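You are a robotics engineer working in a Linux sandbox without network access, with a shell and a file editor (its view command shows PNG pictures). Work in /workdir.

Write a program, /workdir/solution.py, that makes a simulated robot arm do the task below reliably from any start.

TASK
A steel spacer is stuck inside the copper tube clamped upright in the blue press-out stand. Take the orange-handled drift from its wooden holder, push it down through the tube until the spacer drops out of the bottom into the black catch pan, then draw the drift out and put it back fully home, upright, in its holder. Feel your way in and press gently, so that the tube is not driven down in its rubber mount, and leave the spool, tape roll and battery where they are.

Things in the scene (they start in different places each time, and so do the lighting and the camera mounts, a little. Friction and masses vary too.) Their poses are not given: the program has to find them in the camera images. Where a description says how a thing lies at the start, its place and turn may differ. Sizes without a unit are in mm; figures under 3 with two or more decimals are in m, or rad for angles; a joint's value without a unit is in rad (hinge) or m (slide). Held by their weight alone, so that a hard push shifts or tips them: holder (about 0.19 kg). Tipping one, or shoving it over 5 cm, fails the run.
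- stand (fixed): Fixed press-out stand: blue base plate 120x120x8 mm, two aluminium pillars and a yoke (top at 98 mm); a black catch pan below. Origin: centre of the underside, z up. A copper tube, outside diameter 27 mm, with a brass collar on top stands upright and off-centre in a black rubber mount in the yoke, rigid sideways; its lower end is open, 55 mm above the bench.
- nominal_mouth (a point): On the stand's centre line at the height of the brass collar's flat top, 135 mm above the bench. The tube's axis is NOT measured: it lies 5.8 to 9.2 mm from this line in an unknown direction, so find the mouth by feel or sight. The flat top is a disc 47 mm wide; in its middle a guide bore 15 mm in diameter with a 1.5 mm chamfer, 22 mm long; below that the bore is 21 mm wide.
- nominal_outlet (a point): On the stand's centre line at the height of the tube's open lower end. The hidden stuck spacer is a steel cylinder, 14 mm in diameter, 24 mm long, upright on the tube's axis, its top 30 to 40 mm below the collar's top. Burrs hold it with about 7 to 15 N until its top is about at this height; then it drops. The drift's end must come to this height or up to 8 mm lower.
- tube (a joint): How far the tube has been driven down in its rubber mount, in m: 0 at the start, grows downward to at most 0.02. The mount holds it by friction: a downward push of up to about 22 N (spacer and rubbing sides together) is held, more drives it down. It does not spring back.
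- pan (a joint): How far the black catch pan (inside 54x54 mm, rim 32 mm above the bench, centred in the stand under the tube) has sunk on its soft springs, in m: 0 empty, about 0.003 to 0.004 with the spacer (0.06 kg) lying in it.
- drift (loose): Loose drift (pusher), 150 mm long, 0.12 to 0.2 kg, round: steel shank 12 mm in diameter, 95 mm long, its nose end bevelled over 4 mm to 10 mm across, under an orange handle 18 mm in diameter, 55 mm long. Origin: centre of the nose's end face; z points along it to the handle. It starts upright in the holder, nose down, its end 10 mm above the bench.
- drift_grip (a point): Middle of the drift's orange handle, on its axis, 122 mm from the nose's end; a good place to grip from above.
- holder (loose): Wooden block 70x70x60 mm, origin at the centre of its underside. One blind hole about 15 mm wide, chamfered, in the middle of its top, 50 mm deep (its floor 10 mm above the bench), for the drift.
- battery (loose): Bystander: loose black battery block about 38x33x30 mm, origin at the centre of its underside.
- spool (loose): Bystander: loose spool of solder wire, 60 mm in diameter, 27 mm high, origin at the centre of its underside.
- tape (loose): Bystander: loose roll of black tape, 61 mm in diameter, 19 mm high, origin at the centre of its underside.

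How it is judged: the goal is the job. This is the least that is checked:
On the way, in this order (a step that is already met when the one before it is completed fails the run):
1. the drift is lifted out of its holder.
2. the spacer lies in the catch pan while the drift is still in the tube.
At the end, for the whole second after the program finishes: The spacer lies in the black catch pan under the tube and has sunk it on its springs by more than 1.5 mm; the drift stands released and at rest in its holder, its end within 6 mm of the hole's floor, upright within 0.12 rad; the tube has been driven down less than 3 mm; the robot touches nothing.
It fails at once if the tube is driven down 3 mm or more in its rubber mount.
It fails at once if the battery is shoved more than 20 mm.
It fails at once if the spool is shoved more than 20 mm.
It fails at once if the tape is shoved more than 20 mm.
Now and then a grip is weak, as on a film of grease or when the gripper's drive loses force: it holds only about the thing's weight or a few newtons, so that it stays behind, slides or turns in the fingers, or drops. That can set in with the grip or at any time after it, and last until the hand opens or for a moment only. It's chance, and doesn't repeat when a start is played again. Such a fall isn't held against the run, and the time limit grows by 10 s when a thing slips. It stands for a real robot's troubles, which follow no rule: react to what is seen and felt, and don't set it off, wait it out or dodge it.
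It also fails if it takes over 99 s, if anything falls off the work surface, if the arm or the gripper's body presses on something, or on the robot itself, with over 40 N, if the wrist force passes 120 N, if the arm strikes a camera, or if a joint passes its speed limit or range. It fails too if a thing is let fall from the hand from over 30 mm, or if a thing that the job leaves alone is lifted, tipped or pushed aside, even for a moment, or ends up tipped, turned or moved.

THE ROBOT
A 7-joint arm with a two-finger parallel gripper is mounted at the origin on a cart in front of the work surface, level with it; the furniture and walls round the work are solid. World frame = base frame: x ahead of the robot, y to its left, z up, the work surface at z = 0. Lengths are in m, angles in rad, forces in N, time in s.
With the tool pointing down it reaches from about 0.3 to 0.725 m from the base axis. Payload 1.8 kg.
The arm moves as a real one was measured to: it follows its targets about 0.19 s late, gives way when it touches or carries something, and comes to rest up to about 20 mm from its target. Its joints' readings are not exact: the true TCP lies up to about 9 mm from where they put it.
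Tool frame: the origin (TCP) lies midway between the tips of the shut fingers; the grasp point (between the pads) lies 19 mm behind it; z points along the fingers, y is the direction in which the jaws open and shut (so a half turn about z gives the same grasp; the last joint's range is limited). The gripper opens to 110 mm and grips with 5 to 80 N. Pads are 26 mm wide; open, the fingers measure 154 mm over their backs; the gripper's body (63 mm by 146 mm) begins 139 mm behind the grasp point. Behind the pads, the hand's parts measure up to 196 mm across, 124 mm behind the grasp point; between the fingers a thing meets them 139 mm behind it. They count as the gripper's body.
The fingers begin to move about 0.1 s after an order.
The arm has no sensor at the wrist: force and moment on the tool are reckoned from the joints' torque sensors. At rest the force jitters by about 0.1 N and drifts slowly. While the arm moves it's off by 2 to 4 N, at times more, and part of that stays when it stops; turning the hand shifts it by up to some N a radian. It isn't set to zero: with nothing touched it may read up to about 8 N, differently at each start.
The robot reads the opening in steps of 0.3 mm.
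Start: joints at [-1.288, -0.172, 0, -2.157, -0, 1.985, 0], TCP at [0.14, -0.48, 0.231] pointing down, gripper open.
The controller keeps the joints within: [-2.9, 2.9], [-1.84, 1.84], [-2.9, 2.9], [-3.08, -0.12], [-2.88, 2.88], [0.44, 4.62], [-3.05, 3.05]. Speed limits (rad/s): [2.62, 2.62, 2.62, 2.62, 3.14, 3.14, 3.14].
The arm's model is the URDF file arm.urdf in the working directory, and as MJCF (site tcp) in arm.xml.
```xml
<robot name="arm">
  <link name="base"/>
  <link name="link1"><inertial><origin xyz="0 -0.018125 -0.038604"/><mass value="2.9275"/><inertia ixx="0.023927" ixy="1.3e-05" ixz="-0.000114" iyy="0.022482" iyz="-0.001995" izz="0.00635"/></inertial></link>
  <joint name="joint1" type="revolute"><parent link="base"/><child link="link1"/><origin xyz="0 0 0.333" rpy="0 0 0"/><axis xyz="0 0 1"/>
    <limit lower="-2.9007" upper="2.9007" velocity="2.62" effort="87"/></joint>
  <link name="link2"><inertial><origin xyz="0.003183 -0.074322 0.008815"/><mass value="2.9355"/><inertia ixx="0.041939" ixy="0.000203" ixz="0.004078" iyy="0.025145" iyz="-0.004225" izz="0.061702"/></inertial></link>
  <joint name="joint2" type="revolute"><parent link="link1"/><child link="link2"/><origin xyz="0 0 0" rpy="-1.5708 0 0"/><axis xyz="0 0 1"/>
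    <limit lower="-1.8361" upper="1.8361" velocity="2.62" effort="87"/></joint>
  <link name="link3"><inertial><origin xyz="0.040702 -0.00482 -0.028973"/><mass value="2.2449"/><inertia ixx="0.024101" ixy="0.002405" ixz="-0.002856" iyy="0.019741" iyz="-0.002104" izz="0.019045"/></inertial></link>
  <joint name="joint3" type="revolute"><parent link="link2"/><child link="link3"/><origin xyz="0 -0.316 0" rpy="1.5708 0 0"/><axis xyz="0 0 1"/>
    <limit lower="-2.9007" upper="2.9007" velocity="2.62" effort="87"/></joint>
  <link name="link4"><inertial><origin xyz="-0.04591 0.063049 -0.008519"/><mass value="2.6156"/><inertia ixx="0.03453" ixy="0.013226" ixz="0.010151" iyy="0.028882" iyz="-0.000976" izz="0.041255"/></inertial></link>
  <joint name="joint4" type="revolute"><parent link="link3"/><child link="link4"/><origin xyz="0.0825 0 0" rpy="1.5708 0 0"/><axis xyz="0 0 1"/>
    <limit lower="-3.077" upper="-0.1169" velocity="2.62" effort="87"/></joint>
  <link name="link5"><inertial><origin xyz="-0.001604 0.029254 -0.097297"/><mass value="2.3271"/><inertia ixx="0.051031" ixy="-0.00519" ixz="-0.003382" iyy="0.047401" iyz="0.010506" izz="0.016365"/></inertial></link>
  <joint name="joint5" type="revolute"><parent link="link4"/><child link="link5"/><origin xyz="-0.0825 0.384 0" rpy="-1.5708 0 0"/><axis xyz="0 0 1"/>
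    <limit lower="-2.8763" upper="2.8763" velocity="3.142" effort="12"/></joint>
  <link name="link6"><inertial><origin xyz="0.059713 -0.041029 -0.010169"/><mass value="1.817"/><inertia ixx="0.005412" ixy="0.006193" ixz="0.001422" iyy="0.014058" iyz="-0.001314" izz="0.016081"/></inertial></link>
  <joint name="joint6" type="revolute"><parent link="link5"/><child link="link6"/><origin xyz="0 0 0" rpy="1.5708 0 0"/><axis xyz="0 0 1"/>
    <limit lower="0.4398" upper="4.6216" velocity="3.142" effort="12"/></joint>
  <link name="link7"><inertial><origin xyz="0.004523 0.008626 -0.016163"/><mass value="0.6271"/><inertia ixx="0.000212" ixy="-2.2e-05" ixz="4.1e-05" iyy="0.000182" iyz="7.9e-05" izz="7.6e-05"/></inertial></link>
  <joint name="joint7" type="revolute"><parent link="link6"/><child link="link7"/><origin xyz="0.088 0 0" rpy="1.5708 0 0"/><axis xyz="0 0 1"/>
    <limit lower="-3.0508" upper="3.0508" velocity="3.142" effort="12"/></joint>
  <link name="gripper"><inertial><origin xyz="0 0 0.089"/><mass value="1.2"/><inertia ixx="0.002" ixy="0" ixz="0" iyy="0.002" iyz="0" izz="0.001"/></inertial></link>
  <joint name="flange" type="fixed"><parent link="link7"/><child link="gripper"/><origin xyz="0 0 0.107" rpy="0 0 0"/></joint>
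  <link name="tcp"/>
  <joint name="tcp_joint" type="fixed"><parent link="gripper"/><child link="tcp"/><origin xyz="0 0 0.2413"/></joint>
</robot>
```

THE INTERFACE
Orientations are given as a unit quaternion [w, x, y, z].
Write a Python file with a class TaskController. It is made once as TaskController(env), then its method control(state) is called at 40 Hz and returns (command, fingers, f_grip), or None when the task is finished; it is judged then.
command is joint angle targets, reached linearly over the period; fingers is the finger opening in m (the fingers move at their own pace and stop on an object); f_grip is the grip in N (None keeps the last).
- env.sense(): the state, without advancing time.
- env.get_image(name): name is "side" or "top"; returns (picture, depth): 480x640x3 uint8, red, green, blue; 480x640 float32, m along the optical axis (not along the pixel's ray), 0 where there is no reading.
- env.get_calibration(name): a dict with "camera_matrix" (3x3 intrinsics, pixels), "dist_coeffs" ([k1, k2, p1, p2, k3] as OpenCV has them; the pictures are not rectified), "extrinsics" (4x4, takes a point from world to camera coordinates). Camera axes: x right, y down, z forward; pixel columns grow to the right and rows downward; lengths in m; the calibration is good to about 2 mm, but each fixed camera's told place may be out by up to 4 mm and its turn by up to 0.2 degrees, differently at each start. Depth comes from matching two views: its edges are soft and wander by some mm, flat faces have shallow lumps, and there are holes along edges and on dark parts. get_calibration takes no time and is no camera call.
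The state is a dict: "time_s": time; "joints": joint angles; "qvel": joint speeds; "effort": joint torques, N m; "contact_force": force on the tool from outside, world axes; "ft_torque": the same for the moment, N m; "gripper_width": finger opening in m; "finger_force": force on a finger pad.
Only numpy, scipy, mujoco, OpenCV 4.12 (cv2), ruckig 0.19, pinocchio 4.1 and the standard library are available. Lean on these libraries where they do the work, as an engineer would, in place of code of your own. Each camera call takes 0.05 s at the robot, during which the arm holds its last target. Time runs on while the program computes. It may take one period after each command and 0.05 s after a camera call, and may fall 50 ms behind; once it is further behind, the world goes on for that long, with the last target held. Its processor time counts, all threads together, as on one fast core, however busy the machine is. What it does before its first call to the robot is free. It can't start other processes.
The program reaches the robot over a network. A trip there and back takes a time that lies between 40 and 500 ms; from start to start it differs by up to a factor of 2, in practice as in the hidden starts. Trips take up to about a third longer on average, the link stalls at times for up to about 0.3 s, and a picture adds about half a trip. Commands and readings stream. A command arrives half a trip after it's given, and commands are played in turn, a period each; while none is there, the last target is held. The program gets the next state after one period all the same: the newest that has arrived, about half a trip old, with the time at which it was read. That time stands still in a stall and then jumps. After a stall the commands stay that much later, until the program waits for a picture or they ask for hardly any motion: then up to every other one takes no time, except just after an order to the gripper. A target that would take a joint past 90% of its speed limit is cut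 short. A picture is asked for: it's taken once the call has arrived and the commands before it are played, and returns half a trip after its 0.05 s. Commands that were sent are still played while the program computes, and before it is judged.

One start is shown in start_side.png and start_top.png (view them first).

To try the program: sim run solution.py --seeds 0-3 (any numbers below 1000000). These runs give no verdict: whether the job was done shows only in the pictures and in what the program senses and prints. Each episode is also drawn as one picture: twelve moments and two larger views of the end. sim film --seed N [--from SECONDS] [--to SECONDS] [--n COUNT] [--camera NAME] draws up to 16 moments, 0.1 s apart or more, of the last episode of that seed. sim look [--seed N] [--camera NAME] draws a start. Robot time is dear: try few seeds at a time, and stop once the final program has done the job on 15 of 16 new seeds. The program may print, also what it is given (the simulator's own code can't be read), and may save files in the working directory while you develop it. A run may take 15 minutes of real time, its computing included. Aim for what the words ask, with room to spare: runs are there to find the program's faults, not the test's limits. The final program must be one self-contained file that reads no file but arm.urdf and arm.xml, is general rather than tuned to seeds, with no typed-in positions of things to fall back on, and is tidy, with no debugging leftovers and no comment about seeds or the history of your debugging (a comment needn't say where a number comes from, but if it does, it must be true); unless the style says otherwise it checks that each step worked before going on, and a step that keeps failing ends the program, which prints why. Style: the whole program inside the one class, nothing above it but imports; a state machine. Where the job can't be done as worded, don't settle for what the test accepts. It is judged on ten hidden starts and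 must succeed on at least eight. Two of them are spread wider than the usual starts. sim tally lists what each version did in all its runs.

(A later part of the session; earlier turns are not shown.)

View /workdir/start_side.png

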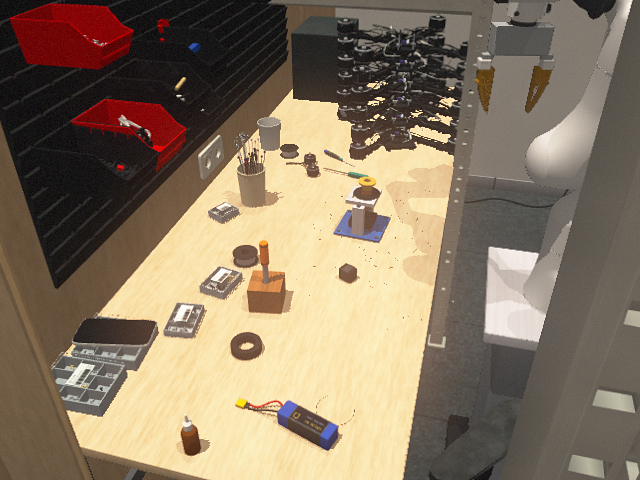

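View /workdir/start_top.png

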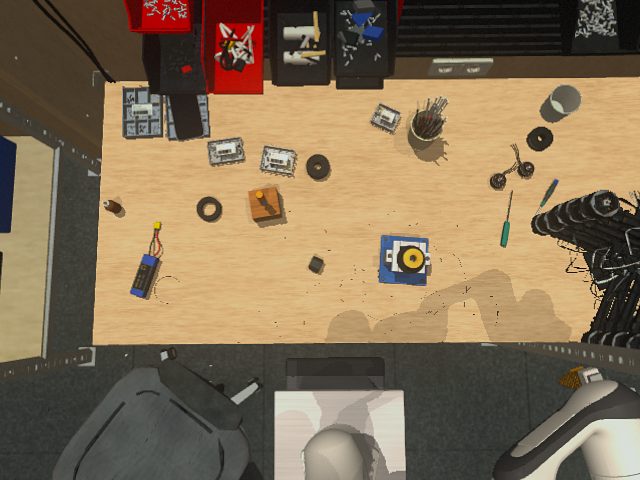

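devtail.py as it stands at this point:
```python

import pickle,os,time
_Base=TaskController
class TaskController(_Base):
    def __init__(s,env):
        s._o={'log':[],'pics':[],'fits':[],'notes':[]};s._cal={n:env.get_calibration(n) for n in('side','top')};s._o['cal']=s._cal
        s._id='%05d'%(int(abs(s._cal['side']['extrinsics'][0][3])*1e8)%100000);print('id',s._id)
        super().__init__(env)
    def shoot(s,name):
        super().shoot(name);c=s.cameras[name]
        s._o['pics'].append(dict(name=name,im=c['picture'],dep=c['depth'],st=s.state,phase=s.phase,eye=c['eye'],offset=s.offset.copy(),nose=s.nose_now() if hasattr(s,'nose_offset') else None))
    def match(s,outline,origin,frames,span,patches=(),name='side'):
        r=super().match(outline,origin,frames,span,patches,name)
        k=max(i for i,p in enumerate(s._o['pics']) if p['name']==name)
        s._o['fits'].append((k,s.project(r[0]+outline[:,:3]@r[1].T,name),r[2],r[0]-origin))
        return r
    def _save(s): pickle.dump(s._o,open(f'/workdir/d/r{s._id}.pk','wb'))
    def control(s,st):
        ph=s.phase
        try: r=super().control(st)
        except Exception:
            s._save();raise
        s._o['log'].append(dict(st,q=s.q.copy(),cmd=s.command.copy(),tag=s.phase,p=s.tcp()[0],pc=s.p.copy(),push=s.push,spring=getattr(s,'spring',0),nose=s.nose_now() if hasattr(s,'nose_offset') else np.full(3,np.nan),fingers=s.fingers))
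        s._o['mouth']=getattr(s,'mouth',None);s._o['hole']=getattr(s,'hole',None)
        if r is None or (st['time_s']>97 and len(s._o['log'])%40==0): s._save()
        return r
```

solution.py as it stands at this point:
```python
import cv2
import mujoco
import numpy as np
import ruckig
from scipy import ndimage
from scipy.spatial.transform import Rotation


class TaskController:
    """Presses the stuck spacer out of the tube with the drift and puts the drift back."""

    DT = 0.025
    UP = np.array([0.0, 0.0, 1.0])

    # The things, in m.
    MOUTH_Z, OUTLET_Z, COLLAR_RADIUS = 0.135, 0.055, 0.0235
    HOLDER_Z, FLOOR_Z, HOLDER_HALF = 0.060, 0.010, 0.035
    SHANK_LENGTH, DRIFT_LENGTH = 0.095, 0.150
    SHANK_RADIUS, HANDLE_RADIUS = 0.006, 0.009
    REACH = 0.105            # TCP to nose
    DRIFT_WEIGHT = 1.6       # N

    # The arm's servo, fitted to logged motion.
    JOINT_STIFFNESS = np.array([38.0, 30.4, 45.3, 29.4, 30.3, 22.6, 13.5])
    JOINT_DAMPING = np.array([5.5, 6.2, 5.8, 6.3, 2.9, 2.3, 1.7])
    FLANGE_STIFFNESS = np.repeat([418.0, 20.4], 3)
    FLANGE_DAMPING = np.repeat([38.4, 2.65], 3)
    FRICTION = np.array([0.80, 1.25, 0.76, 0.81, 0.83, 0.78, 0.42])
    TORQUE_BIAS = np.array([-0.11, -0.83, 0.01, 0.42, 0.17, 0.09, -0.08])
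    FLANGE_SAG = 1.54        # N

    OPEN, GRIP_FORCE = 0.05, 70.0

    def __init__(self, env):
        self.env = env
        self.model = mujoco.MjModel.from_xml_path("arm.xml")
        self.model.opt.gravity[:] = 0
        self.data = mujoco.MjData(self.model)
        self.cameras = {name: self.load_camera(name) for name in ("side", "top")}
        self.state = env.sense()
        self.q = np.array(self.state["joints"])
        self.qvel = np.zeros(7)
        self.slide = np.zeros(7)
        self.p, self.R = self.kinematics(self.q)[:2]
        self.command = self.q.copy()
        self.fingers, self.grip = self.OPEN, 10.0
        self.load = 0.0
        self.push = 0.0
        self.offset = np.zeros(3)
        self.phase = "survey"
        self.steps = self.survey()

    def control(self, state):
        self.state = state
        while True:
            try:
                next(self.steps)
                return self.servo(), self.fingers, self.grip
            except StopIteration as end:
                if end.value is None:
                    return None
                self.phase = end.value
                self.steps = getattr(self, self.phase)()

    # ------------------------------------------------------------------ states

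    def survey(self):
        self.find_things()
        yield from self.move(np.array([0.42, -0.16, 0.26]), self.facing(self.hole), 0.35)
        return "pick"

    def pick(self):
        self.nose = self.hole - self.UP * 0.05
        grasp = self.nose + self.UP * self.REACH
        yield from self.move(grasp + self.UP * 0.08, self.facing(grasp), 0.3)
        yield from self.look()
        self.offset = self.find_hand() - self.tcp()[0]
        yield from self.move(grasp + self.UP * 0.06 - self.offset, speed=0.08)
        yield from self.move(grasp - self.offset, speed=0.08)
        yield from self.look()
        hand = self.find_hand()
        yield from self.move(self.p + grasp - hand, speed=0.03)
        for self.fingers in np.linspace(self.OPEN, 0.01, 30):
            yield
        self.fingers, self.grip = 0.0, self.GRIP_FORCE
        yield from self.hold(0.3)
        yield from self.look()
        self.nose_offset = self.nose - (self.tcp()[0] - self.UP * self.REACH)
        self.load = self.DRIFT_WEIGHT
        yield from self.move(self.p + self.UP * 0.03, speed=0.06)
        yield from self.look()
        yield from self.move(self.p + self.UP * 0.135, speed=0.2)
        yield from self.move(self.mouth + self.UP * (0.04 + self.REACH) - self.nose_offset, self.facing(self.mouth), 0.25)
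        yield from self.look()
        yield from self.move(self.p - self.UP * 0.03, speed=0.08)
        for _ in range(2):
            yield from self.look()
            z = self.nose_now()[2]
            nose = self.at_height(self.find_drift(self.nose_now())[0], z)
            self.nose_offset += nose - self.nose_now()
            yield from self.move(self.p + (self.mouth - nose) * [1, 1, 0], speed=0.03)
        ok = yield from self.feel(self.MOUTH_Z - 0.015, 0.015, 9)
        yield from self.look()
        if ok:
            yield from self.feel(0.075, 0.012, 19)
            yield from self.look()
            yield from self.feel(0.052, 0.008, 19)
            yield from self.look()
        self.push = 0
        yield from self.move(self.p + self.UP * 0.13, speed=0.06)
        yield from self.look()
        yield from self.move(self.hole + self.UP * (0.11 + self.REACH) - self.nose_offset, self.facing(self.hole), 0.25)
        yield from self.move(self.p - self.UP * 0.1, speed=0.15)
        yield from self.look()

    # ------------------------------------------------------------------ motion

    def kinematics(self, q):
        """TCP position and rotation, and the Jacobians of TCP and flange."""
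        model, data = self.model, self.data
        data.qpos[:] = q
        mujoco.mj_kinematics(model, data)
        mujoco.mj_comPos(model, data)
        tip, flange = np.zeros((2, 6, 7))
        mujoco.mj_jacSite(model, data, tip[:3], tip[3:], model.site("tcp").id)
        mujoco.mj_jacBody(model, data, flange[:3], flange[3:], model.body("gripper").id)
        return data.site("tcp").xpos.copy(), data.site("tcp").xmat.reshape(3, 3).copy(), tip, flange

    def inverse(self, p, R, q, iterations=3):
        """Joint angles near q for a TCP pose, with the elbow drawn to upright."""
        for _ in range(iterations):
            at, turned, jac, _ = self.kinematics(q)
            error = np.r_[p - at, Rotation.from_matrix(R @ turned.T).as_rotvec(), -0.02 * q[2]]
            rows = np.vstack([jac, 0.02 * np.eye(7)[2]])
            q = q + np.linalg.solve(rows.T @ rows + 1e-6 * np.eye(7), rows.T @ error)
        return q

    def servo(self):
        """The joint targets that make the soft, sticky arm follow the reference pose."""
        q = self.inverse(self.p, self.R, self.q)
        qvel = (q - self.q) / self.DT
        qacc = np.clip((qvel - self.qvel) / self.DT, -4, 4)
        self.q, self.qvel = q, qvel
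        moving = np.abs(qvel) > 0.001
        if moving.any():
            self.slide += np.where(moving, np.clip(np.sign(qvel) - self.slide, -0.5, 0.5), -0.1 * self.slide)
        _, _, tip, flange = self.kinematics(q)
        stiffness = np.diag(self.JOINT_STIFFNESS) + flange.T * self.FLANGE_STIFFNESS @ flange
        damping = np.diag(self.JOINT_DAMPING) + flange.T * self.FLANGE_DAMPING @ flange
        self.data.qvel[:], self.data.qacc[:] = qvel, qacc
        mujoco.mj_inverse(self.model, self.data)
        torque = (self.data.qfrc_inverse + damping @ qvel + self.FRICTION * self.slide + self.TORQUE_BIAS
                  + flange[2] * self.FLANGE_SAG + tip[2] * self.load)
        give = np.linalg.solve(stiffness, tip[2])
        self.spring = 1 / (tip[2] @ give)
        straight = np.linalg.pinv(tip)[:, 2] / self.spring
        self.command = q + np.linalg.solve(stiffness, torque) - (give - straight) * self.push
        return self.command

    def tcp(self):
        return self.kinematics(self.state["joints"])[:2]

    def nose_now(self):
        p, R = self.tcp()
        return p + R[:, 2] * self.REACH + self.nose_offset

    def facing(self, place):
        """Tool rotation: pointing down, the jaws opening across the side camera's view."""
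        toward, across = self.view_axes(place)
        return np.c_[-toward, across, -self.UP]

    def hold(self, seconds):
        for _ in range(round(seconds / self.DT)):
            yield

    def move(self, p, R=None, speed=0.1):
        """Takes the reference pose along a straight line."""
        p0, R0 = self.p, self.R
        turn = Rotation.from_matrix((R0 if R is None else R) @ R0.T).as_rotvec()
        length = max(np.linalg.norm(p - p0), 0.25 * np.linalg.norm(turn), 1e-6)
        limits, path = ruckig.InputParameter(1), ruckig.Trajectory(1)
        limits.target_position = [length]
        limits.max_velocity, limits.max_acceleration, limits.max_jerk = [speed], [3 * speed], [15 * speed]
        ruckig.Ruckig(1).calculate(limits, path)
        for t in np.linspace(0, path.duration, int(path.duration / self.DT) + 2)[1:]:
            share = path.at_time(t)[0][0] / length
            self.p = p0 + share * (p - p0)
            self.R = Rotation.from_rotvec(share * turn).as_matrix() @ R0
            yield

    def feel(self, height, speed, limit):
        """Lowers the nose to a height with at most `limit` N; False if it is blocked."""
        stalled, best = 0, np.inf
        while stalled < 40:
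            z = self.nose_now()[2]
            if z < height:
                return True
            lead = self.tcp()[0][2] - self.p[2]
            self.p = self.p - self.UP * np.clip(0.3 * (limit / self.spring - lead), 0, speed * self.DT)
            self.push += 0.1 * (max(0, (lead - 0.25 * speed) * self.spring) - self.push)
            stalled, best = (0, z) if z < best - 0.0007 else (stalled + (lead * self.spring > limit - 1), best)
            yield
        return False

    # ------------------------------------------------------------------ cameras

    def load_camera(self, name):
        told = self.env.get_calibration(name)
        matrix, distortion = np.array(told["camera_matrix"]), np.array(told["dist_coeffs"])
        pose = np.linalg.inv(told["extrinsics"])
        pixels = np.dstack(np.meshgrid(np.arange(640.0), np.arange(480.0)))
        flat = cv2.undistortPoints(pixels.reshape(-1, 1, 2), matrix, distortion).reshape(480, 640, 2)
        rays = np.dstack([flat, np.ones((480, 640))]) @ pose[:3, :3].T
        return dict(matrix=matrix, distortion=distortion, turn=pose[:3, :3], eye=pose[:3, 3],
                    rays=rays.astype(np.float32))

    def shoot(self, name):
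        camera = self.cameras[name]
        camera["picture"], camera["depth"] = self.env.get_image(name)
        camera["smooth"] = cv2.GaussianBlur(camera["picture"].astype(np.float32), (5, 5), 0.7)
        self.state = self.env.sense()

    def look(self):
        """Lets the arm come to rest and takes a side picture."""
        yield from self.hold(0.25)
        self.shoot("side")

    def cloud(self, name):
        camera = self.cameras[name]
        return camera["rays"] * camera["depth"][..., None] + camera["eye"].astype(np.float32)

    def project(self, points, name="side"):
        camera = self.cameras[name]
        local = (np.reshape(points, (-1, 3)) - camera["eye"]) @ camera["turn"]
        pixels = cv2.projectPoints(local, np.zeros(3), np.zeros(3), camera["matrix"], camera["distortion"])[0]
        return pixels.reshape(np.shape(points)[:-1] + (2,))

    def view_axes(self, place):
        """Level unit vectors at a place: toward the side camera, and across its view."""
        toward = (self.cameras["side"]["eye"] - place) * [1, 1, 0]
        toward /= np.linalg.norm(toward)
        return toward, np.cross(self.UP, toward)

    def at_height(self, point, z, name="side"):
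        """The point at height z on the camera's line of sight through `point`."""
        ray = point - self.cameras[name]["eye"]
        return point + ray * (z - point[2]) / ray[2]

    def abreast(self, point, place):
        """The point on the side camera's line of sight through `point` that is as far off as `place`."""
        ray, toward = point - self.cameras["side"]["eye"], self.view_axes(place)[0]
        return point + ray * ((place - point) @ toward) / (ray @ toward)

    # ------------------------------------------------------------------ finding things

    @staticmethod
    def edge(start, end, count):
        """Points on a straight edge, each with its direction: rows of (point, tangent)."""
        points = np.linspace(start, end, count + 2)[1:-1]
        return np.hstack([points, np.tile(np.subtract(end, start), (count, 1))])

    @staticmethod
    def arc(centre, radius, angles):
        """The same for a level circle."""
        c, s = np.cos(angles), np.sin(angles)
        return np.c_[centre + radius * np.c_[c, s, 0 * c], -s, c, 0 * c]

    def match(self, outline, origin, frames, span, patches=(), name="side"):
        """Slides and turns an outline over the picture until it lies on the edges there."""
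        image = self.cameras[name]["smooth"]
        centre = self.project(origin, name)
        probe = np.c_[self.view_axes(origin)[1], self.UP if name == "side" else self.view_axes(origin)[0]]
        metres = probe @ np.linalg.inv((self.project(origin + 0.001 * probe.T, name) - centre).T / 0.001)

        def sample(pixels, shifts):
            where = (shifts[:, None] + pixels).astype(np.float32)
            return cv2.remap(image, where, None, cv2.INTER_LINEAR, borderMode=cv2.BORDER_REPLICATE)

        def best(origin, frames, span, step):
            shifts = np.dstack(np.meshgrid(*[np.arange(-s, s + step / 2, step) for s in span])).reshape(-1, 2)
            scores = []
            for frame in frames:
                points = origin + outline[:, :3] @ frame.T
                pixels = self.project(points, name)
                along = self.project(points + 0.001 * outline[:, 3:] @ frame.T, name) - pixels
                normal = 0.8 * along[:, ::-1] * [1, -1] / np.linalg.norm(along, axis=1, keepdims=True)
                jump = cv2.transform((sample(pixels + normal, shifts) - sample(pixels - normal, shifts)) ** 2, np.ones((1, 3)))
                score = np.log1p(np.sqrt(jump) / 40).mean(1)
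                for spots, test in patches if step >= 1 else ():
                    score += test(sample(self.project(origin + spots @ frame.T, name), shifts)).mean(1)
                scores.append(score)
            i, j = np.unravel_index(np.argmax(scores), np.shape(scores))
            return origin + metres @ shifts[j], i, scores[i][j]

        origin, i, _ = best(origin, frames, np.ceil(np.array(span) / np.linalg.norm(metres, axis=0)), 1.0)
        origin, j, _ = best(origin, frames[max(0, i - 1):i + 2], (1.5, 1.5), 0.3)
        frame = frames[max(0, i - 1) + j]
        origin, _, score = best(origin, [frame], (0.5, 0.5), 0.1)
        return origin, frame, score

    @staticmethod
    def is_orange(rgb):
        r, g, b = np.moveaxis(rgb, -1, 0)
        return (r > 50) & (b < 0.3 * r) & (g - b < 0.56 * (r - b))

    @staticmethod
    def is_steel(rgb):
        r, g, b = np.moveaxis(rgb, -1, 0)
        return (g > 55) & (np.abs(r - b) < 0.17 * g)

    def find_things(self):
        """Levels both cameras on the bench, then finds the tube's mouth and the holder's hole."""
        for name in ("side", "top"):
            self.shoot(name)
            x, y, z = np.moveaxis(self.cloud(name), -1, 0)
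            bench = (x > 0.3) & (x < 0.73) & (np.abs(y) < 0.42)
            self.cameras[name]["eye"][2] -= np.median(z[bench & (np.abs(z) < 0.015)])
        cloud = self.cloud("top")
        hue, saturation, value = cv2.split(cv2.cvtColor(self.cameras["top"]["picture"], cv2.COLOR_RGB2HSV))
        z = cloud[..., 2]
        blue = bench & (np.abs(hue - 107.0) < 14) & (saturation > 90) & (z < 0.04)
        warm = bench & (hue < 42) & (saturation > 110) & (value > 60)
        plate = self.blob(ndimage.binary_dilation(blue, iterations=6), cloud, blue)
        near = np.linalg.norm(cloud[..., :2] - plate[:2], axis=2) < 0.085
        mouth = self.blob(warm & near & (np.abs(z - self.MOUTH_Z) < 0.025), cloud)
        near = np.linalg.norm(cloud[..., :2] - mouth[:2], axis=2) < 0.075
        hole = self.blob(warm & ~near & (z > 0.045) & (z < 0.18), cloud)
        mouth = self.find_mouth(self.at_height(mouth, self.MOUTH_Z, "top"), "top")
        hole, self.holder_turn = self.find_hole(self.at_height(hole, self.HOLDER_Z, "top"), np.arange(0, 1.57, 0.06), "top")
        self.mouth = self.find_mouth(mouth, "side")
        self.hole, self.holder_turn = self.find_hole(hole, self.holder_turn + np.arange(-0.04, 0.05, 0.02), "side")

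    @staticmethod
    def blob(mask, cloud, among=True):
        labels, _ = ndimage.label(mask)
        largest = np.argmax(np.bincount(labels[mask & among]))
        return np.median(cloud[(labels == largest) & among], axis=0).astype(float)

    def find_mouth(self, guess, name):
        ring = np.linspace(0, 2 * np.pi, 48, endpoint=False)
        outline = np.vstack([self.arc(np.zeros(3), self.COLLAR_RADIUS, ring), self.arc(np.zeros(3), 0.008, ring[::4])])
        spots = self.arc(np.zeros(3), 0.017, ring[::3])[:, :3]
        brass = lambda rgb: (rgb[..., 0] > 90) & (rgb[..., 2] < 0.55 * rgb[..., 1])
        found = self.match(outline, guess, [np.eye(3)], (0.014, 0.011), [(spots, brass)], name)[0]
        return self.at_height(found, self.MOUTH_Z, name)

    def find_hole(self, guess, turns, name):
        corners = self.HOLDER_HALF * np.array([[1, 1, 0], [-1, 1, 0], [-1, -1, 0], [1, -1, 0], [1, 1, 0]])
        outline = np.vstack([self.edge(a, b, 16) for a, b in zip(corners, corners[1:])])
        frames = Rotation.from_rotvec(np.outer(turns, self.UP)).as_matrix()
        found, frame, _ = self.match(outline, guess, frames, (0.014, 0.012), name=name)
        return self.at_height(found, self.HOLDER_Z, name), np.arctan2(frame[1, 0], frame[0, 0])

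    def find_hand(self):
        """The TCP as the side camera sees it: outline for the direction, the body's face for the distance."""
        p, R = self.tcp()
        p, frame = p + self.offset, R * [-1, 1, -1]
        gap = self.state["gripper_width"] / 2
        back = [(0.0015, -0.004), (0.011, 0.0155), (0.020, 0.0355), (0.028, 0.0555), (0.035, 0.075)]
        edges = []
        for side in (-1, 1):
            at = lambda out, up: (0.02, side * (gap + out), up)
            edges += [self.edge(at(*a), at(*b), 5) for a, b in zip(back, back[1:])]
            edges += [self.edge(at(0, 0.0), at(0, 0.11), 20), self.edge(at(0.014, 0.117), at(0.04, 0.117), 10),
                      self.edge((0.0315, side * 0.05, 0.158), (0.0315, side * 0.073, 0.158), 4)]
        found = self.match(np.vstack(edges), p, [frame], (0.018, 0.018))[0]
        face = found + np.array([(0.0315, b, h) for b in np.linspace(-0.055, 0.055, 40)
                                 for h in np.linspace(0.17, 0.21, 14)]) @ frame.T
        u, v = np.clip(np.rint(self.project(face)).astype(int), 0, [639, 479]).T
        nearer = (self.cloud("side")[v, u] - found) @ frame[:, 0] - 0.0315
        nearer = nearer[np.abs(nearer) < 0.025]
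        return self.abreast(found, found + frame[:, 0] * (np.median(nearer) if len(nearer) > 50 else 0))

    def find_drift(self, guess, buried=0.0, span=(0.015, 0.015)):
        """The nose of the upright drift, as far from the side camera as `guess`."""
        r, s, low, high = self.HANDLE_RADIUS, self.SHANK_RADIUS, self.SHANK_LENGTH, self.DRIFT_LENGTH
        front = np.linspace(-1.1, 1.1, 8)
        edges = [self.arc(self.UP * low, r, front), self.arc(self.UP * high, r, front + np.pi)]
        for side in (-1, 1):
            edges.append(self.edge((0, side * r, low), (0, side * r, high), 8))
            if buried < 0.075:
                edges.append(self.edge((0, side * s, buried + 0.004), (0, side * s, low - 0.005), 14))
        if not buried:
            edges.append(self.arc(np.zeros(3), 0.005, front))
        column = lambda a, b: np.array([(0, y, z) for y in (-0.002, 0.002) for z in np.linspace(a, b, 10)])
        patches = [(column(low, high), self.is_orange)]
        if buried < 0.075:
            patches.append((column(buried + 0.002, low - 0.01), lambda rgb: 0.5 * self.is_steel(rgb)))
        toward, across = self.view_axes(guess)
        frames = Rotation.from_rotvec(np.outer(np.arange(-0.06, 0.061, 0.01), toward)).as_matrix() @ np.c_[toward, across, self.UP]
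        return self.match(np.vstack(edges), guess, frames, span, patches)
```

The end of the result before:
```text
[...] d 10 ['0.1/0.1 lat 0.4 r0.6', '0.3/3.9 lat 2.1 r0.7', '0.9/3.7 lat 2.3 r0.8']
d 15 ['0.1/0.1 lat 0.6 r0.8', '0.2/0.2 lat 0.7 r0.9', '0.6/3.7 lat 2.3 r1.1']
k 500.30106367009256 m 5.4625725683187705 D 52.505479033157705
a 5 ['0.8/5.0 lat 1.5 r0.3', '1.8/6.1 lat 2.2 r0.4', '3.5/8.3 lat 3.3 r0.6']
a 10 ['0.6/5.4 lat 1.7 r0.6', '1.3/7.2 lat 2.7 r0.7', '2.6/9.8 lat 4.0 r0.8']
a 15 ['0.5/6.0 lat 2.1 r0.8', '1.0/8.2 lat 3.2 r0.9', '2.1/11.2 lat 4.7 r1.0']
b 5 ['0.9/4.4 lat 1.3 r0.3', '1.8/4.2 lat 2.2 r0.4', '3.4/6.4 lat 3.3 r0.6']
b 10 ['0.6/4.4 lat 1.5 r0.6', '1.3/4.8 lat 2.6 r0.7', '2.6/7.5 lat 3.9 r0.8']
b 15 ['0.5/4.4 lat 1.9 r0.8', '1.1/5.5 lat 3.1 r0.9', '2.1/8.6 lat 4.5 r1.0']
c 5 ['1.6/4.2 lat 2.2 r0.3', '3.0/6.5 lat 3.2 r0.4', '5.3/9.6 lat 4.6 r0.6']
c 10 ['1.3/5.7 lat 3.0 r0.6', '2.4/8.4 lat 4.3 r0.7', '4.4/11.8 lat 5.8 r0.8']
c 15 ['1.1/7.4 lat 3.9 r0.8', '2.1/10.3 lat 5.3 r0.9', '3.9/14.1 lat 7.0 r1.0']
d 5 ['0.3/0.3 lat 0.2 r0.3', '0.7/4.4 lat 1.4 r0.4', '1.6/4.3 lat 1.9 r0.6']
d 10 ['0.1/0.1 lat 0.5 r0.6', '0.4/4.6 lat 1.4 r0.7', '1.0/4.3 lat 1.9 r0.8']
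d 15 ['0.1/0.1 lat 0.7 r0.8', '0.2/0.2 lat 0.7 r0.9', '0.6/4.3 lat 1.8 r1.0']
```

```bash
cd /workdir; python - <<'E'
s=open('solution.py').read()
a=s.index("    OPEN, GRIP_FORCE");b=s.index("    def kinematics")
s=s[:a]+'''    OPEN = 0.05              # m
    GRIP_FORCE = 60.0        # N
    PRESS_LIMIT = 19.0       # N; the rubber mount holds about 22
    NUDGE_LIMIT = 21.5       # N; for a tenth of a second, partly spent on the arm's inertia
    TRAVEL_Z = 0.178         # m; the nose's height on the way
    SLIP = 0.0035            # m; more than this between drift and fingers counts as a slip
    TRIES = {"pick": 7, "enter": 12, "press": 5, "release": 3, "search": 4}

    def __init__(self, env):
        self.env = env
        self.model = mujoco.MjModel.from_xml_path("arm.xml")
        self.model.opt.gravity[:] = 0
        self.data = mujoco.MjData(self.model)
        self.cameras = {name: self.load_camera(name) for name in ("side", "top")}
        self.state = env.sense()
        self.lag = 0.5                       # s from a command to the reading of its effect

        self.q, self.qvel = np.array(self.state["joints"]), np.zeros(7)
        self.p, self.R = self.kinematics(self.q)[:2]
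        self.sliding = np.zeros(7)           # the direction in which each joint's friction is made up for
        self.spring = 500.0                  # N/m, the arm's vertical stiffness at the TCP
        self.push = 0.0                      # N, the part of the downward force that comes from that spring
        self.thrust = 0.0                    # N, a downward force asked for on top of it
        self.fingers, self.grip = self.OPEN, 10.0

        self.holes = {}                      # the centres of the tube's and the holder's mouths
        self.site = "holder"                 # the hole that the drift is in or is heading for
        self.hand_offset = np.zeros(3)       # seen TCP less computed TCP
        self.nose_offset = np.zeros(3)       # the same for the nose of the held drift
        self.holding = self.slipped = self.spacer_out = False
        self.misses = 0
        self.visits = Counter()
        self.switch("survey")

    def control(self, state):
        self.state = state
        if self.holding and state["gripper_width"] < 0.007:
            self.switch("search")
        while self.phase != "end":
            try:
                next(self.steps)
                return self.servo(), self.fingers, self.grip
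            except StopIteration as result:
                self.switch(result.value)
            except LookupError as unseen:
                self.switch(self.give_up(unseen.args[0]))
        return None

    def switch(self, phase):
        self.visits[phase] += 1
        if self.visits[phase] > self.TRIES.get(phase, np.inf):
            phase = self.give_up(f"step '{phase}' keeps failing")
        self.phase = phase
        if phase != "end":
            self.steps = getattr(self, phase)()

    @staticmethod
    def give_up(reason):
        print(f"Giving up: {reason}.")
        return "end"

    # ------------------------------------------------------------------ states

    def survey(self):
        """Finds the things, then swings in at a short radius, clear of the furniture."""
        self.find_things()
        yield from self.move(np.array([0.42, -0.16, 0.26]), self.facing(self.hole), 0.35)
        return "pick"

    def pick(self):
        """Centres the open fingers on the handle of the drift standing in its hole, and grips."""
        top = self.hole[2] + (0.135 if self.site == "holder" else 0.15)
        if np.linalg.norm((self.p + self.hand_offset - self.hole)[:2]) > 0.02:
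            yield from self.move(np.r_[self.hole[:2], top] - self.hand_offset, self.facing(self.hole), 0.3)
        yield from self.look()
        standing = self.find_standing(self.site)
        if standing is None:
            return "search"
        nose, axis = standing
        grasp = nose + self.REACH * axis
        self.find_hand()
        yield from self.move(np.r_[(grasp - self.hand_offset)[:2], self.p[2]], speed=0.05)
        yield from self.move(grasp - self.hand_offset, speed=0.1)
        yield from self.look()
        yield from self.move(self.p + grasp - self.find_hand(), speed=0.04)
        self.grip = 10.0
        for self.fingers in np.linspace(self.OPEN, 0.01, 24):
            yield
        self.fingers, self.grip = 0.0, self.GRIP_FORCE
        yield from self.look(0.35)
        seen = self.find_drift(nose, self.hole[2] - nose[2])
        if seen is None or not 0.01 < self.state["gripper_width"] < 0.022:
            yield from self.let_go()
            return "pick"
        self.holding, self.slipped = True, False
        self.nose_offset += nose - self.nose_now()
        self.hang = self.hang_below(self.find_hand(), seen[0])
        return "press" if self.site == "tube" and not self.spacer_out else "lift"

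    def lift(self):
        """Draws the drift out of its hole, making sure that it comes along."""
        yield from self.move(self.p + 0.025 * self.UP, speed=0.08)
        yield from self.look()
        if self.check_grip() is None:
            return "search"
        if self.slipped:
            return "regrip"
        yield from self.move(self.p + (self.TRAVEL_Z - self.nose_now()[2]) * self.UP, speed=0.18)
        self.site = "holder" if self.spacer_out else "tube"
        return "carry"

    def carry(self):
        """Brings the nose to 12 mm above the next hole."""
        yield from self.move(self.tcp_for(np.r_[self.hole[:2], self.TRAVEL_Z]), self.facing(self.hole), 0.3)
        if self.site == "holder":
            yield from self.move(self.tcp_for(self.hole + 0.04 * self.UP), speed=0.2)
        yield from self.look()
        if self.site == "holder":
            self.refind_holder()
        if not self.locate_nose():
            return "search"
        yield from self.move(self.tcp_for(self.hole + 0.012 * self.UP), speed=0.1)
        self.misses = 0
        return "aim"

    def aim(self):
        """Sets the nose over the hole by sight; after two misses it also tries to either side in depth."""
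        yield from self.look()
        if not self.locate_nose():
            return "search"
        aside = (0, 0, 0.004, -0.004, 0.008, -0.008)[self.misses % 6] * self.view_axes(self.hole)[0]
        yield from self.move(self.p + self.hole + aside + 0.007 * self.UP - self.nose_now(), speed=0.04)
        return "enter"

    def enter(self):
        """Feels its way in. A nose that lands beside the hole shows its true height, which mends the aim."""
        passed = yield from self.feel(self.hole[2] - 0.016, 0.016, 8.0)
        yield from self.look(0.1)
        seen = self.check_grip()
        if seen is None:
            return "search"
        depth = self.hole[2] - self.abreast(seen, self.hole)[2]
        if (passed and depth > 0.008) or depth > 0.012:
            self.nose_offset[2] += self.hole[2] - depth - self.nose_now()[2] if self.slipped else 0
            self.relax(sideways=True)
            return "press" if self.site == "tube" else "seat"
        self.misses += 1
        self.nose_offset += self.at_height(seen, self.hole[2]) - self.nose_now()
        self.relax()
        yield from self.move(self.p + 0.01 * self.UP, speed=0.05)
        if self.site == "holder":
            self.refind_holder()
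        return "aim"

    def press(self):
        """Pushes the spacer steadily to just above the outlet."""
        if self.slipped:
            return "regrip"
        passed = True
        if self.nose_now()[2] > self.OUTLET_Z + 0.014:
            passed = yield from self.feel(self.OUTLET_Z + 0.011, 0.014, self.PRESS_LIMIT)
            self.resistance = self.push
        self.relax()
        yield from self.look(0.1)
        if self.check_grip() is None:
            return "search"
        if self.slipped:
            return "regrip"
        if not passed:
            self.relax(sideways=True)
            yield from self.move(self.p + 0.006 * self.UP, speed=0.03)
            return "press"
        return "eject"

    def eject(self):
        """Nudges the spacer the last bit: under a steady push the springy arm would leap after it."""
        force, goal = self.resistance + 5.0, self.OUTLET_Z - 0.003
        for _ in range(14):
            before = self.nose_now()[2]
            for self.thrust in min(force, self.NUDGE_LIMIT) * np.array([0.5, 1, 1, 1, 0.5, 0, -0.4, -0.4, 0]):
                yield
            yield from self.hold(self.lag + 0.1)
            self.relax()
            gained = before - self.nose_now()[2]
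            force += np.clip((0.0022 - gained) * 1200, -1.5, 2.0)
            if gained > 0.0045 or self.nose_now()[2] < self.OUTLET_Z + 0.003:
                if (yield from self.feel(goal, 0.008, 3.0)):
                    break
                self.relax()
        yield from self.look(0.3)
        seen = self.check_grip()
        if seen is None:
            return "search"
        self.spacer_out = max(self.abreast(seen, self.hole)[2] - 0.0015, self.nose_now()[2]) < self.OUTLET_Z
        self.relax()
        if self.slipped:
            return "regrip"
        return "lift" if self.spacer_out else "press"

    def regrip(self):
        """Sets the slipped drift down in its hole and opens the hand."""
        yield from self.set_down()
        yield from self.let_go()
        return "pick"

    def seat(self):
        """Lowers the drift to the floor of the holder's hole."""
        yield from self.set_down()
        if self.nose_now()[2] > self.FLOOR_Z + 0.02:
            self.misses += 1
            yield from self.move(self.p + (self.hole[2] + 0.012 - self.nose_now()[2]) * self.UP, speed=0.06)
            return "aim"
        return "release"

    def release(self):
        """Lets go, backs off and checks that the drift stands fully home."""
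        yield from self.let_go()
        yield from self.move(self.p + 0.09 * self.UP, speed=0.15)
        yield from self.look()
        self.refind_holder()
        standing = self.find_standing("holder")
        if standing is None:
            return "search"
        if not self.spacer_out or standing[0][2] > self.FLOOR_Z + 0.005 or standing[1][2] < np.cos(0.1):
            return "pick"
        print("Done: the spacer is out and the drift is back in its holder.")
        return "end"

    def search(self):
        """Looks for the lost drift in both holes."""
        yield from self.let_go()
        yield from self.move(np.r_[self.p[:2], 0.29], speed=0.15)
        yield from self.look()
        self.refind_holder()
        for self.site in self.holes:
            if self.find_standing(self.site) is not None:
                return "pick"
        return self.give_up("the drift is in neither hole")

    # ------------------------------------------------------------------ handling the drift

    @property
    def hole(self):
        return self.holes[self.site]

    def nose_now(self):
        p, R = self.tcp()
        return p + R[:, 2] * self.REACH + self.nose_offset

    def tcp_for(self, nose):
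        return nose + self.UP * self.REACH - self.nose_offset

    def hang_below(self, hand, nose):
        return hand[2] - self.abreast(nose, hand)[2]

    def check_grip(self):
        """The held drift's nose in the last picture, or None. Notes and allows for a slip."""
        guess = self.nose_now()
        seen = self.find_drift(guess, self.hole[2] - guess[2], 0.045)
        if seen is None:
            return None
        hang = self.hang_below(self.find_hand(), seen[0])
        if abs(hang - self.hang) > self.SLIP:
            self.nose_offset[2] -= hang - self.hang
            self.hang, self.slipped = hang, True
        return seen[0]

    def locate_nose(self):
        """Mends the free nose's place: the arm gives its height, the picture the rest."""
        seen = self.check_grip()
        if seen is not None:
            nose = self.nose_now()
            self.nose_offset += self.at_height(seen, nose[2]) - nose
        return seen is not None

    def set_down(self):
        """Lowers the drift until it rests on the hole's floor, the spacer or its handle."""
        lowest = self.FLOOR_Z if self.site == "holder" else self.MOUTH_Z - self.SHANK_LENGTH
        if self.site == "holder":
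            yield from self.feel(lowest + 0.006, 0.04, 10.0)
        if self.site == "holder" or self.spacer_out or self.nose_now()[2] > self.MOUTH_Z - 0.042:
            lowest = lowest if self.site == "holder" or self.spacer_out else self.MOUTH_Z - 0.043
            yield from self.feel(lowest - 0.002, 0.012, 3.5)
        self.relax()

    def let_go(self):
        self.relax()
        self.holding, self.grip = False, 20.0
        for self.fingers in np.linspace(self.state["gripper_width"], self.OPEN, 14):
            yield
        yield from self.hold(0.2)

    # ------------------------------------------------------------------ motion

'''+s[b:]
s=s.replace("import cv2\n","from collections import Counter\n\nimport cv2\n",1)
s=s.replace("self.slide","self.sliding").replace("tip[2] * self.load)","tip[2] * (self.DRIFT_WEIGHT * self.holding - self.thrust))")
s=s.replace("""        self.command = q + np.linalg.solve(stiffness, torque) - (give - straight) * self.push
        return self.command""","""        return q + np.linalg.solve(stiffness, torque) - (give - straight) * self.push""")
a=s.index("    def nose_now(self):",s.index("def tcp(self)"));b=s.index("    def facing");s=s[:a]+s[b:]
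a=s.index("    def feel");b=s.index("    # ------------------------------------------------------------------ cameras")
s=s[:a]+'''    def feel(self, height, speed, limit):
        """Lowers the nose to a height with at most `limit` N; False if it is blocked.

        The reference never leads the arm by more than limit / spring, so the force
        is bounded however late the readings are. The measured force is a second guard.
        """
        tare = self.state["contact_force"][2] - self.push
        stalled, lowest = 0.0, np.inf
        while stalled < self.lag + 0.4:
            z = self.nose_now()[2]
            if z < height + 0.0005:
                return True
            p, _, jac, _ = self.kinematics(self.state["joints"])
            lead = p[2] - self.p[2]
            underway = max(0, -self.lag * jac[2] @ self.state["qvel"])
            self.push += 0.12 * (max(0, lead - underway) * self.spring - self.push)
            room = min(limit / self.spring - lead, (limit + 3 + tare - self.state["contact_force"][2]) / self.spring)
            left = z - height - lead + self.push / self.spring + 0.001
            self.p = self.p - self.UP * np.clip(0.3 * min(room, left), 0, speed * self.DT)
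            stalled, lowest = (0.0, z) if z < lowest - 0.0007 else (stalled + self.DT * (min(room, left) < 0.002), lowest)
            yield
        return False

    def relax(self, sideways=False):
        """Ends a push: moves the reference to where the arm is, in height or altogether."""
        shift = (self.tcp()[0] - self.p) * [sideways, sideways, 1]
        self.p = self.p + shift
        self.q = self.inverse(self.p, self.R, self.q)
        self.push = self.thrust = 0.0

'''+s[b:]
s=s.replace('''        camera["picture"], camera["depth"] = self.env.get_image(name)''','''        asked = self.env.sense()["time_s"]
        camera["picture"], camera["depth"] = self.env.get_image(name)
        self.state = self.env.sense()
        self.lag = np.clip(0.9 * (self.state["time_s"] - asked), 0.15, self.lag)''').replace('''(5, 5), 0.7)
        self.state = self.env.sense()
''','''(5, 5), 0.7)
''').replace("def look(self):","def look(self, settle=0.2):").replace("self.hold(0.25)","self.hold(settle)")
s=s.replace('''        self.mouth = self.find_mouth(mouth, "side")
        self.hole, self.holder_turn = self.find_hole(hole, self.holder_turn + np.arange(-0.04, 0.05, 0.02), "side")
''','''        self.holes["tube"] = self.find_mouth(mouth, "side")
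        self.holes["holder"], self.holder_turn = self.find_hole(hole, self.holder_turn + np.arange(-0.04, 0.05, 0.02), "side")

    def refind_holder(self):
        """Follows the holder if it has been shifted."""
        hole, turn = self.find_hole(self.holes["holder"], self.holder_turn + np.arange(-0.2, 0.21, 0.04), "side")
        if np.linalg.norm(hole - self.holes["holder"]) > 0.002:
            self.holes["holder"], self.holder_turn = hole, turn
''')
a=s.index("    def find_hand")
s=s[:a]+'''    def find_hand(self):
        """The TCP as the side camera sees it: the outline gives the direction, the flat faces the distance."""
        p, R = self.tcp()
        frame, gap = R * [-1, 1, -1], self.state["gripper_width"] / 2
        finger, body = 0.013, 0.0242
        back = [(0.0015, -0.002), (0.011, 0.0175), (0.020, 0.0375), (0.028, 0.0575), (0.035, 0.077)]
        edges, faces = [], []
        for side in (-1, 1):
            def at(out, up):
                return finger, side * (gap + out), up
            edges += [self.edge(at(*a), at(*b), 5) for a, b in zip(back, back[1:])]
            edges += [self.edge(at(0, 0.05), at(0, 0.11), 14), self.edge(at(0.014, 0.119), at(0.04, 0.119), 10),
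                      self.edge((body, side * 0.05, 0.16), (body, side * 0.073, 0.16), 4)]
            faces += [at(out, up) for out in np.linspace(0.009, 0.024, 8) for up in np.linspace(0.07, 0.11, 18)]
            faces += [(body, side * out, up) for out in np.linspace(0, 0.055, 20) for up in np.linspace(0.172, 0.2, 10)]
        found = self.match(np.vstack(edges), p + self.hand_offset, [frame], (0.018, 0.018))[0]
        faces = found + np.array(faces) @ frame.T
        u, v = np.clip(np.rint(self.project(faces)).astype(int), 0, [639, 479]).T
        nearer = (self.cloud("side")[v, u] - faces) @ frame[:, 0]
        nearer = nearer[np.abs(nearer) < 0.025]
        found = self.abreast(found, found + frame[:, 0] * (np.median(nearer) if len(nearer) > 50 else 0))
        self.hand_offset = found - p
        return found

    def find_drift(self, guess, buried, span=0.012):
        """Nose and axis of the near-upright drift, as far from the side camera as `guess`; or None.

        `buried` is how much of the shank is expected to be hidden in a hole.
        """
        r, s, low, high = self.HANDLE_RADIUS, self.SHANK_RADIUS, self.SHANK_LENGTH, self.DRIFT_LENGTH
        front, bare = np.linspace(-1.0, 1.0, 8), max(buried, 0) + 0.004
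        edges = [self.arc(self.UP * low, r, front), self.arc(self.UP * high, r, front + np.pi)]
        edges += [self.edge((0, y, low), (0, y, high), 8) for y in (-r, r)]
        handle = np.array([(0, y, z) for y in (-0.003, 0.003) for z in np.linspace(low, high, 12)])
        patches = [(handle, self.is_orange)]
        if bare < low - 0.015:
            edges += [self.edge((0, y, bare), (0, y, low - 0.005), int((low - bare) / 0.006)) for y in (-s, s)]
            patches.append((np.linspace(bare, low - 0.01, 12)[:, None] * self.UP, lambda rgb: 0.4 * self.is_steel(rgb)))
        if buried < -0.005:
            edges.append(self.arc(np.zeros(3), 0.005, front))
        toward, across = self.view_axes(guess)
        leans = np.arange(-0.12, 0.121, 0.015) if not self.holding else np.arange(-0.036, 0.037, 0.012)
        frames = Rotation.from_rotvec(np.outer(leans, toward)).as_matrix() @ np.c_[toward, across, self.UP]
        nose, frame, _ = self.match(np.vstack(edges), guess, frames, (0.012, span), patches)
        u, v = np.clip(np.rint(self.project(nose + handle @ frame.T)).astype(int), 0, [639, 479]).T
        return (nose, frame[:, 2]) if self.is_orange(self.cameras["side"]["smooth"][v, u]).mean() > 0.6 else None

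    def find_standing(self, site):
        """Nose and axis of the drift standing in a hole, or None."""
        hole = self.holes[site]
        depth, span = (0.05, 0.02) if site == "holder" else (0.065, 0.04)
        seen = self.find_drift(hole - depth * self.UP, depth, span)
        if seen is not None:
            seen = self.find_drift(seen[0], hole[2] - seen[0][2])
        return seen
'''
s=s.replace("self.misses = 0\n        self.visits","self.hang = self.REACH               # how far below the TCP the nose was last seen\n        self.resistance = 0.0                # N with which the spacer held\n        self.misses = 0\n        self.visits")
open('solution.py','w').write(s)
d=open('devtail.py').read()
d=d.replace("offset=s.offset.copy()","offset=s.hand_offset.copy(),p=s.p.copy(),site=s.site,holding=s.holding").replace("cmd=s.command.copy()","cmd=None if r is None else r[0]").replace("getattr(s,'mouth',None)","s.holes.get('tube')").replace("getattr(s,'hole',None)","s.holes.get('holder')").replace("nose=s.nose_now() if hasattr(s,'nose_offset') else np.full(3,np.nan)","nose=s.nose_now(),thrust=s.thrust")
d=d.replace("    def _save","""    def switch(s,ph):
        s._n(f'\\n{s.state["time_s"]:.1f} {ph} z{s.nose_now()[2]*1e3:.1f}'+(f' R{s.resistance:.1f} lag{s.lag:.2f}' if ph=='eject' else ''));super().switch(ph)
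    def _n(s,t): s._o['notes'].append(t)
    def check_grip(s):
        h=s.hang;r=super().check_grip()
        if r is None: s._n('UNSEEN');return r
        n=s.nose_now();t,b=s.view_axes(n);e=s.abreast(r,n)-n
        s._n(f'[slip {(s._h-h)*1e3:.1f}{"!!" if s.slipped else ""} lat {e@b*1e3:.1f} dz {e[2]*1e3:.1f} seenz {s.abreast(r,s.hole)[2]*1e3:.1f}]');return r
    def hang_below(s,a,b): s._h=super().hang_below(a,b);return s._h
    def find_hand(s):
        r=super().find_hand()
        if s.phase=='pick': s._n(str((s.hand_offset*1e3).round(1)))
        return r
    def find_standing(s,site):
        r=super().find_standing(site);s._n('standing '+(str(((r[0]-s.holes[site])*1e3).round(1))+str(r[1].round(2)) if r else 'None'));return r
    def refind_holder(s):
        super().refind_holder();s._n('holder'+str((s._o['fits'][-1][3]*1e3).round(1)))
    def _save""")
d=d.replace("        return r\nE","").replace("        if r is None or (st","""        if r is None:
            z=[l['nose'][2] for l in s._o['log'] if l['tag']=='eject']
            print('slipped' if any('!!' in n or 'search' in n for n in s._o['notes']) else 'clean','min eject z',round(min(z)*1e3,1) if z else None,dict(s.visits))
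            if os.path.exists('/workdir/verbose'): print(' '.join(s._o['notes']))
        if r is None or (st""")
open('devtail.py','w').write(d)
E
touch verbose; cat solution.py devtail.py > dev.py; sim run dev.py --seeds 2-4
```

```text
seed 2: ran (40.74 s, 0.28 s of it while the program computed)
  peaks (forces smoothed over 0.04 s; joint_speed as a share of its limit): {'wrist_N': 3.71, 'joint_speed': 0.31}
  printed:
    id 69623
    Done: the spacer is out and the drift is back in its holder.
    clean min eject z 50.4 {'survey': 1, 'pick': 1, 'lift': 2, 'carry': 2, 'aim': 2, 'enter': 2, 'press': 1, 'eject': 1, 'seat': 1, 'release': 1, 'end': 1}
    
    0.0 survey z124.8 
    2.4 pick z154.5 standing [  1.1   0.5 -49.8][-0.01 -0.01  1.  ] [-0.1  5.9  1.1] [0.2 5.9 0.5] [0.  5.9 0.3] 
    9.1 lift z10.2 [slip -1.0 lat 1.5 dz 0.9 seenz 34.8] 
    11.8 carry z176.9 [slip -1.5 lat -4.8 dz 0.7 seenz 178.7] 
    15.1 aim z146.2 [slip 0.3 lat -2.1 dz -1.9 seenz 144.1] 
    16.2 enter z142.3 [slip 0.9 lat -0.3 dz -0.6 seenz 115.8] 
    18.4 press z116.1 [slip 1.0 lat 2.1 dz -1.0 seenz 62.5] 
    23.2 eject z62.8 R4.9 lag0.18 [slip 0.7 lat 9.7 dz -1.3 seenz 49.2] 
    25.1 lift z50.4 [slip 1.6 lat -0.6 dz -1.5 seenz 74.1] 
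    27.5 carry z173.1 holder[0. 0. 0.] [slip -0.0 lat 9.6 dz 0.4 seenz 97.9] 
    32.0 aim z72.0 [slip -0.4 lat -0.2 dz 0.5 seenz 71.0] 
    33.0 enter z68.9 [slip -0.1 lat -0.4 dz 0.1 seenz 41.8] 
    35.1 seat z41.3 
    37.0 release z10.1 holder[0. 0. 0.] standing [ -0.6  -0.3 -49.3][0. 0. 1.] 
    39.2 end z100.6
seed 3: ran (51.78 s, 0.24 s of it while the program computed)
  peaks (forces smoothed over 0.04 s; joint_speed as a share of its limit): {'wrist_N': 3.24, 'joint_speed': 0.32}
  printed:
    id 53689
    Done: the spacer is out and the drift is back in its holder.
    slipped min eject z 50.9 {'survey': 1, 'pick': 3, 'lift': 4, 'regrip': 2, 'carry': 2, 'aim': 2, 'enter': 2, 'press': 1, 'eject': 1, 'seat': 1, 'release': 1, 'end': 1}
    
    0.0 survey z124.8 
    2.2 pick z154.3 standing [ -0.5  -0.1 -49.7][0. 0. 1.] [-2.6  6.9  0.4] [-2.5  4.6 -0.2] [-2.5  4.9 -0.1] 
    8.0 lift z10.3 [slip 7.0!! lat -0.3 dz 0.0 seenz 27.9] 
    9.3 regrip z28.0 
    11.3 pick z9.5 standing [ -0.2  -0.1 -49.7][0. 0. 1.] [-2.4  5.3  0.1] [-2.2  4.6 -0.6] [-2.3  5.1 -0.3] 
    14.8 lift z10.3 [slip 3.7!! lat 0.9 dz 0.1 seenz 31.2] 
    16.2 regrip z31.2 
    18.3 pick z9.3 standing [ -0.5  -0.1 -49.7][0. 0. 1.] [-2.3  5.  -0.1] [-2.4  4.5 -0.6] [-2.3  5.  -0.4] 
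    21.5 lift z10.3 [slip 1.1 lat 0.5 dz -0.9 seenz 34.0] 
    24.2 carry z175.7 [slip 1.0 lat 4.0 dz -2.5 seenz 174.6] 
    27.2 aim z146.9 [slip 1.0 lat -0.6 dz 0.0 seenz 146.1] 
    28.2 enter z143.3 [slip 0.1 lat -0.4 dz 1.0 seenz 117.7] 
    30.2 press z116.8 [slip 0.0 lat -2.7 dz 1.4 seenz 65.5] 
    34.8 eject z64.2 R3.5 lag0.17 [slip 1.8 lat 0.0 dz 0.0 seenz 50.6] 
    36.8 lift z50.9 [slip 1.5 lat -1.7 dz 0.1 seenz 75.6] 
    39.3 carry z175.8 holder[-0.5 -0.1  0. ] [slip 1.6 lat -5.3 dz 0.3 seenz 98.6] 
    43.2 aim z72.4 [slip 0.8 lat 0.5 dz 0.6 seenz 71.2] 
    44.2 enter z68.4 [slip 1.4 lat 0.8 dz -0.3 seenz 41.8] 
    46.2 seat z42.1 
    48.2 release z10.2 holder[-1.2 -0.4  0.1] standing [ -0.5  -0.2 -51.2][0. 0. 1.] 
    50.3 end z101.3
seed 4: ran (41.47 s, 0.25 s of it while the program computed)
  peaks (forces smoothed over 0.04 s; joint_speed as a share of its limit): {'wrist_N': 2.95, 'joint_speed': 0.32}
  printed:
    id 19807
    Done: the spacer is out and the drift is back in its holder.
    clean min eject z 51.1 {'survey': 1, 'pick': 1, 'lift': 2, 'carry': 2, 'aim': 2, 'enter': 2, 'press': 1, 'eject': 1, 'seat': 1, 'release': 1, 'end': 1}
    
    0.0 survey z124.8 
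    2.4 pick z154.0 standing [ -0.2  -0.1 -50.3][0. 0. 1.] [-2.5  2.5 -0.2] [-2.9  2.8 -0.8] [-2.2  1.7 -1.4] 
    8.9 lift z9.7 [slip 0.6 lat 0.9 dz -0.0 seenz 34.7] 
    11.7 carry z172.7 [slip 1.2 lat -4.2 dz -1.4 seenz 177.2] 
    14.5 aim z148.3 [slip 1.3 lat -0.5 dz -0.3 seenz 146.1] 
    15.6 enter z143.9 [slip 2.8 lat 1.3 dz -0.9 seenz 115.8] 
    17.8 press z117.0 [slip -2.0 lat 1.8 dz 3.3 seenz 67.7] 
    22.6 eject z64.4 R3.5 lag0.24 [slip 0.5 lat 2.3 dz 1.2 seenz 52.1] 
    25.5 lift z51.1 [slip 1.4 lat -1.3 dz 0.3 seenz 76.0] 
    28.0 carry z171.2 holder[0.2 0.1 0. ] [slip 0.8 lat 6.4 dz 1.4 seenz 99.2] 
    31.7 aim z74.2 [slip 0.6 lat 0.2 dz 0.3 seenz 71.7] 
    32.8 enter z69.4 [slip 0.7 lat 1.1 dz -0.0 seenz 38.7] 
    35.3 seat z39.0 
    37.7 release z9.6 holder[ 0.2  0.1 -0.3] standing [ -1.3  -0.5 -50. ][0. 0. 1.] 
    40.0 end z100.3
seed 2 drawn, picture: /workdir/pics/film_16_2.png
seed 3 drawn, picture: /workdir/pics/film_16_3.png
seed 4 drawn, picture: /workdir/pics/film_16_4.png
3 run
```

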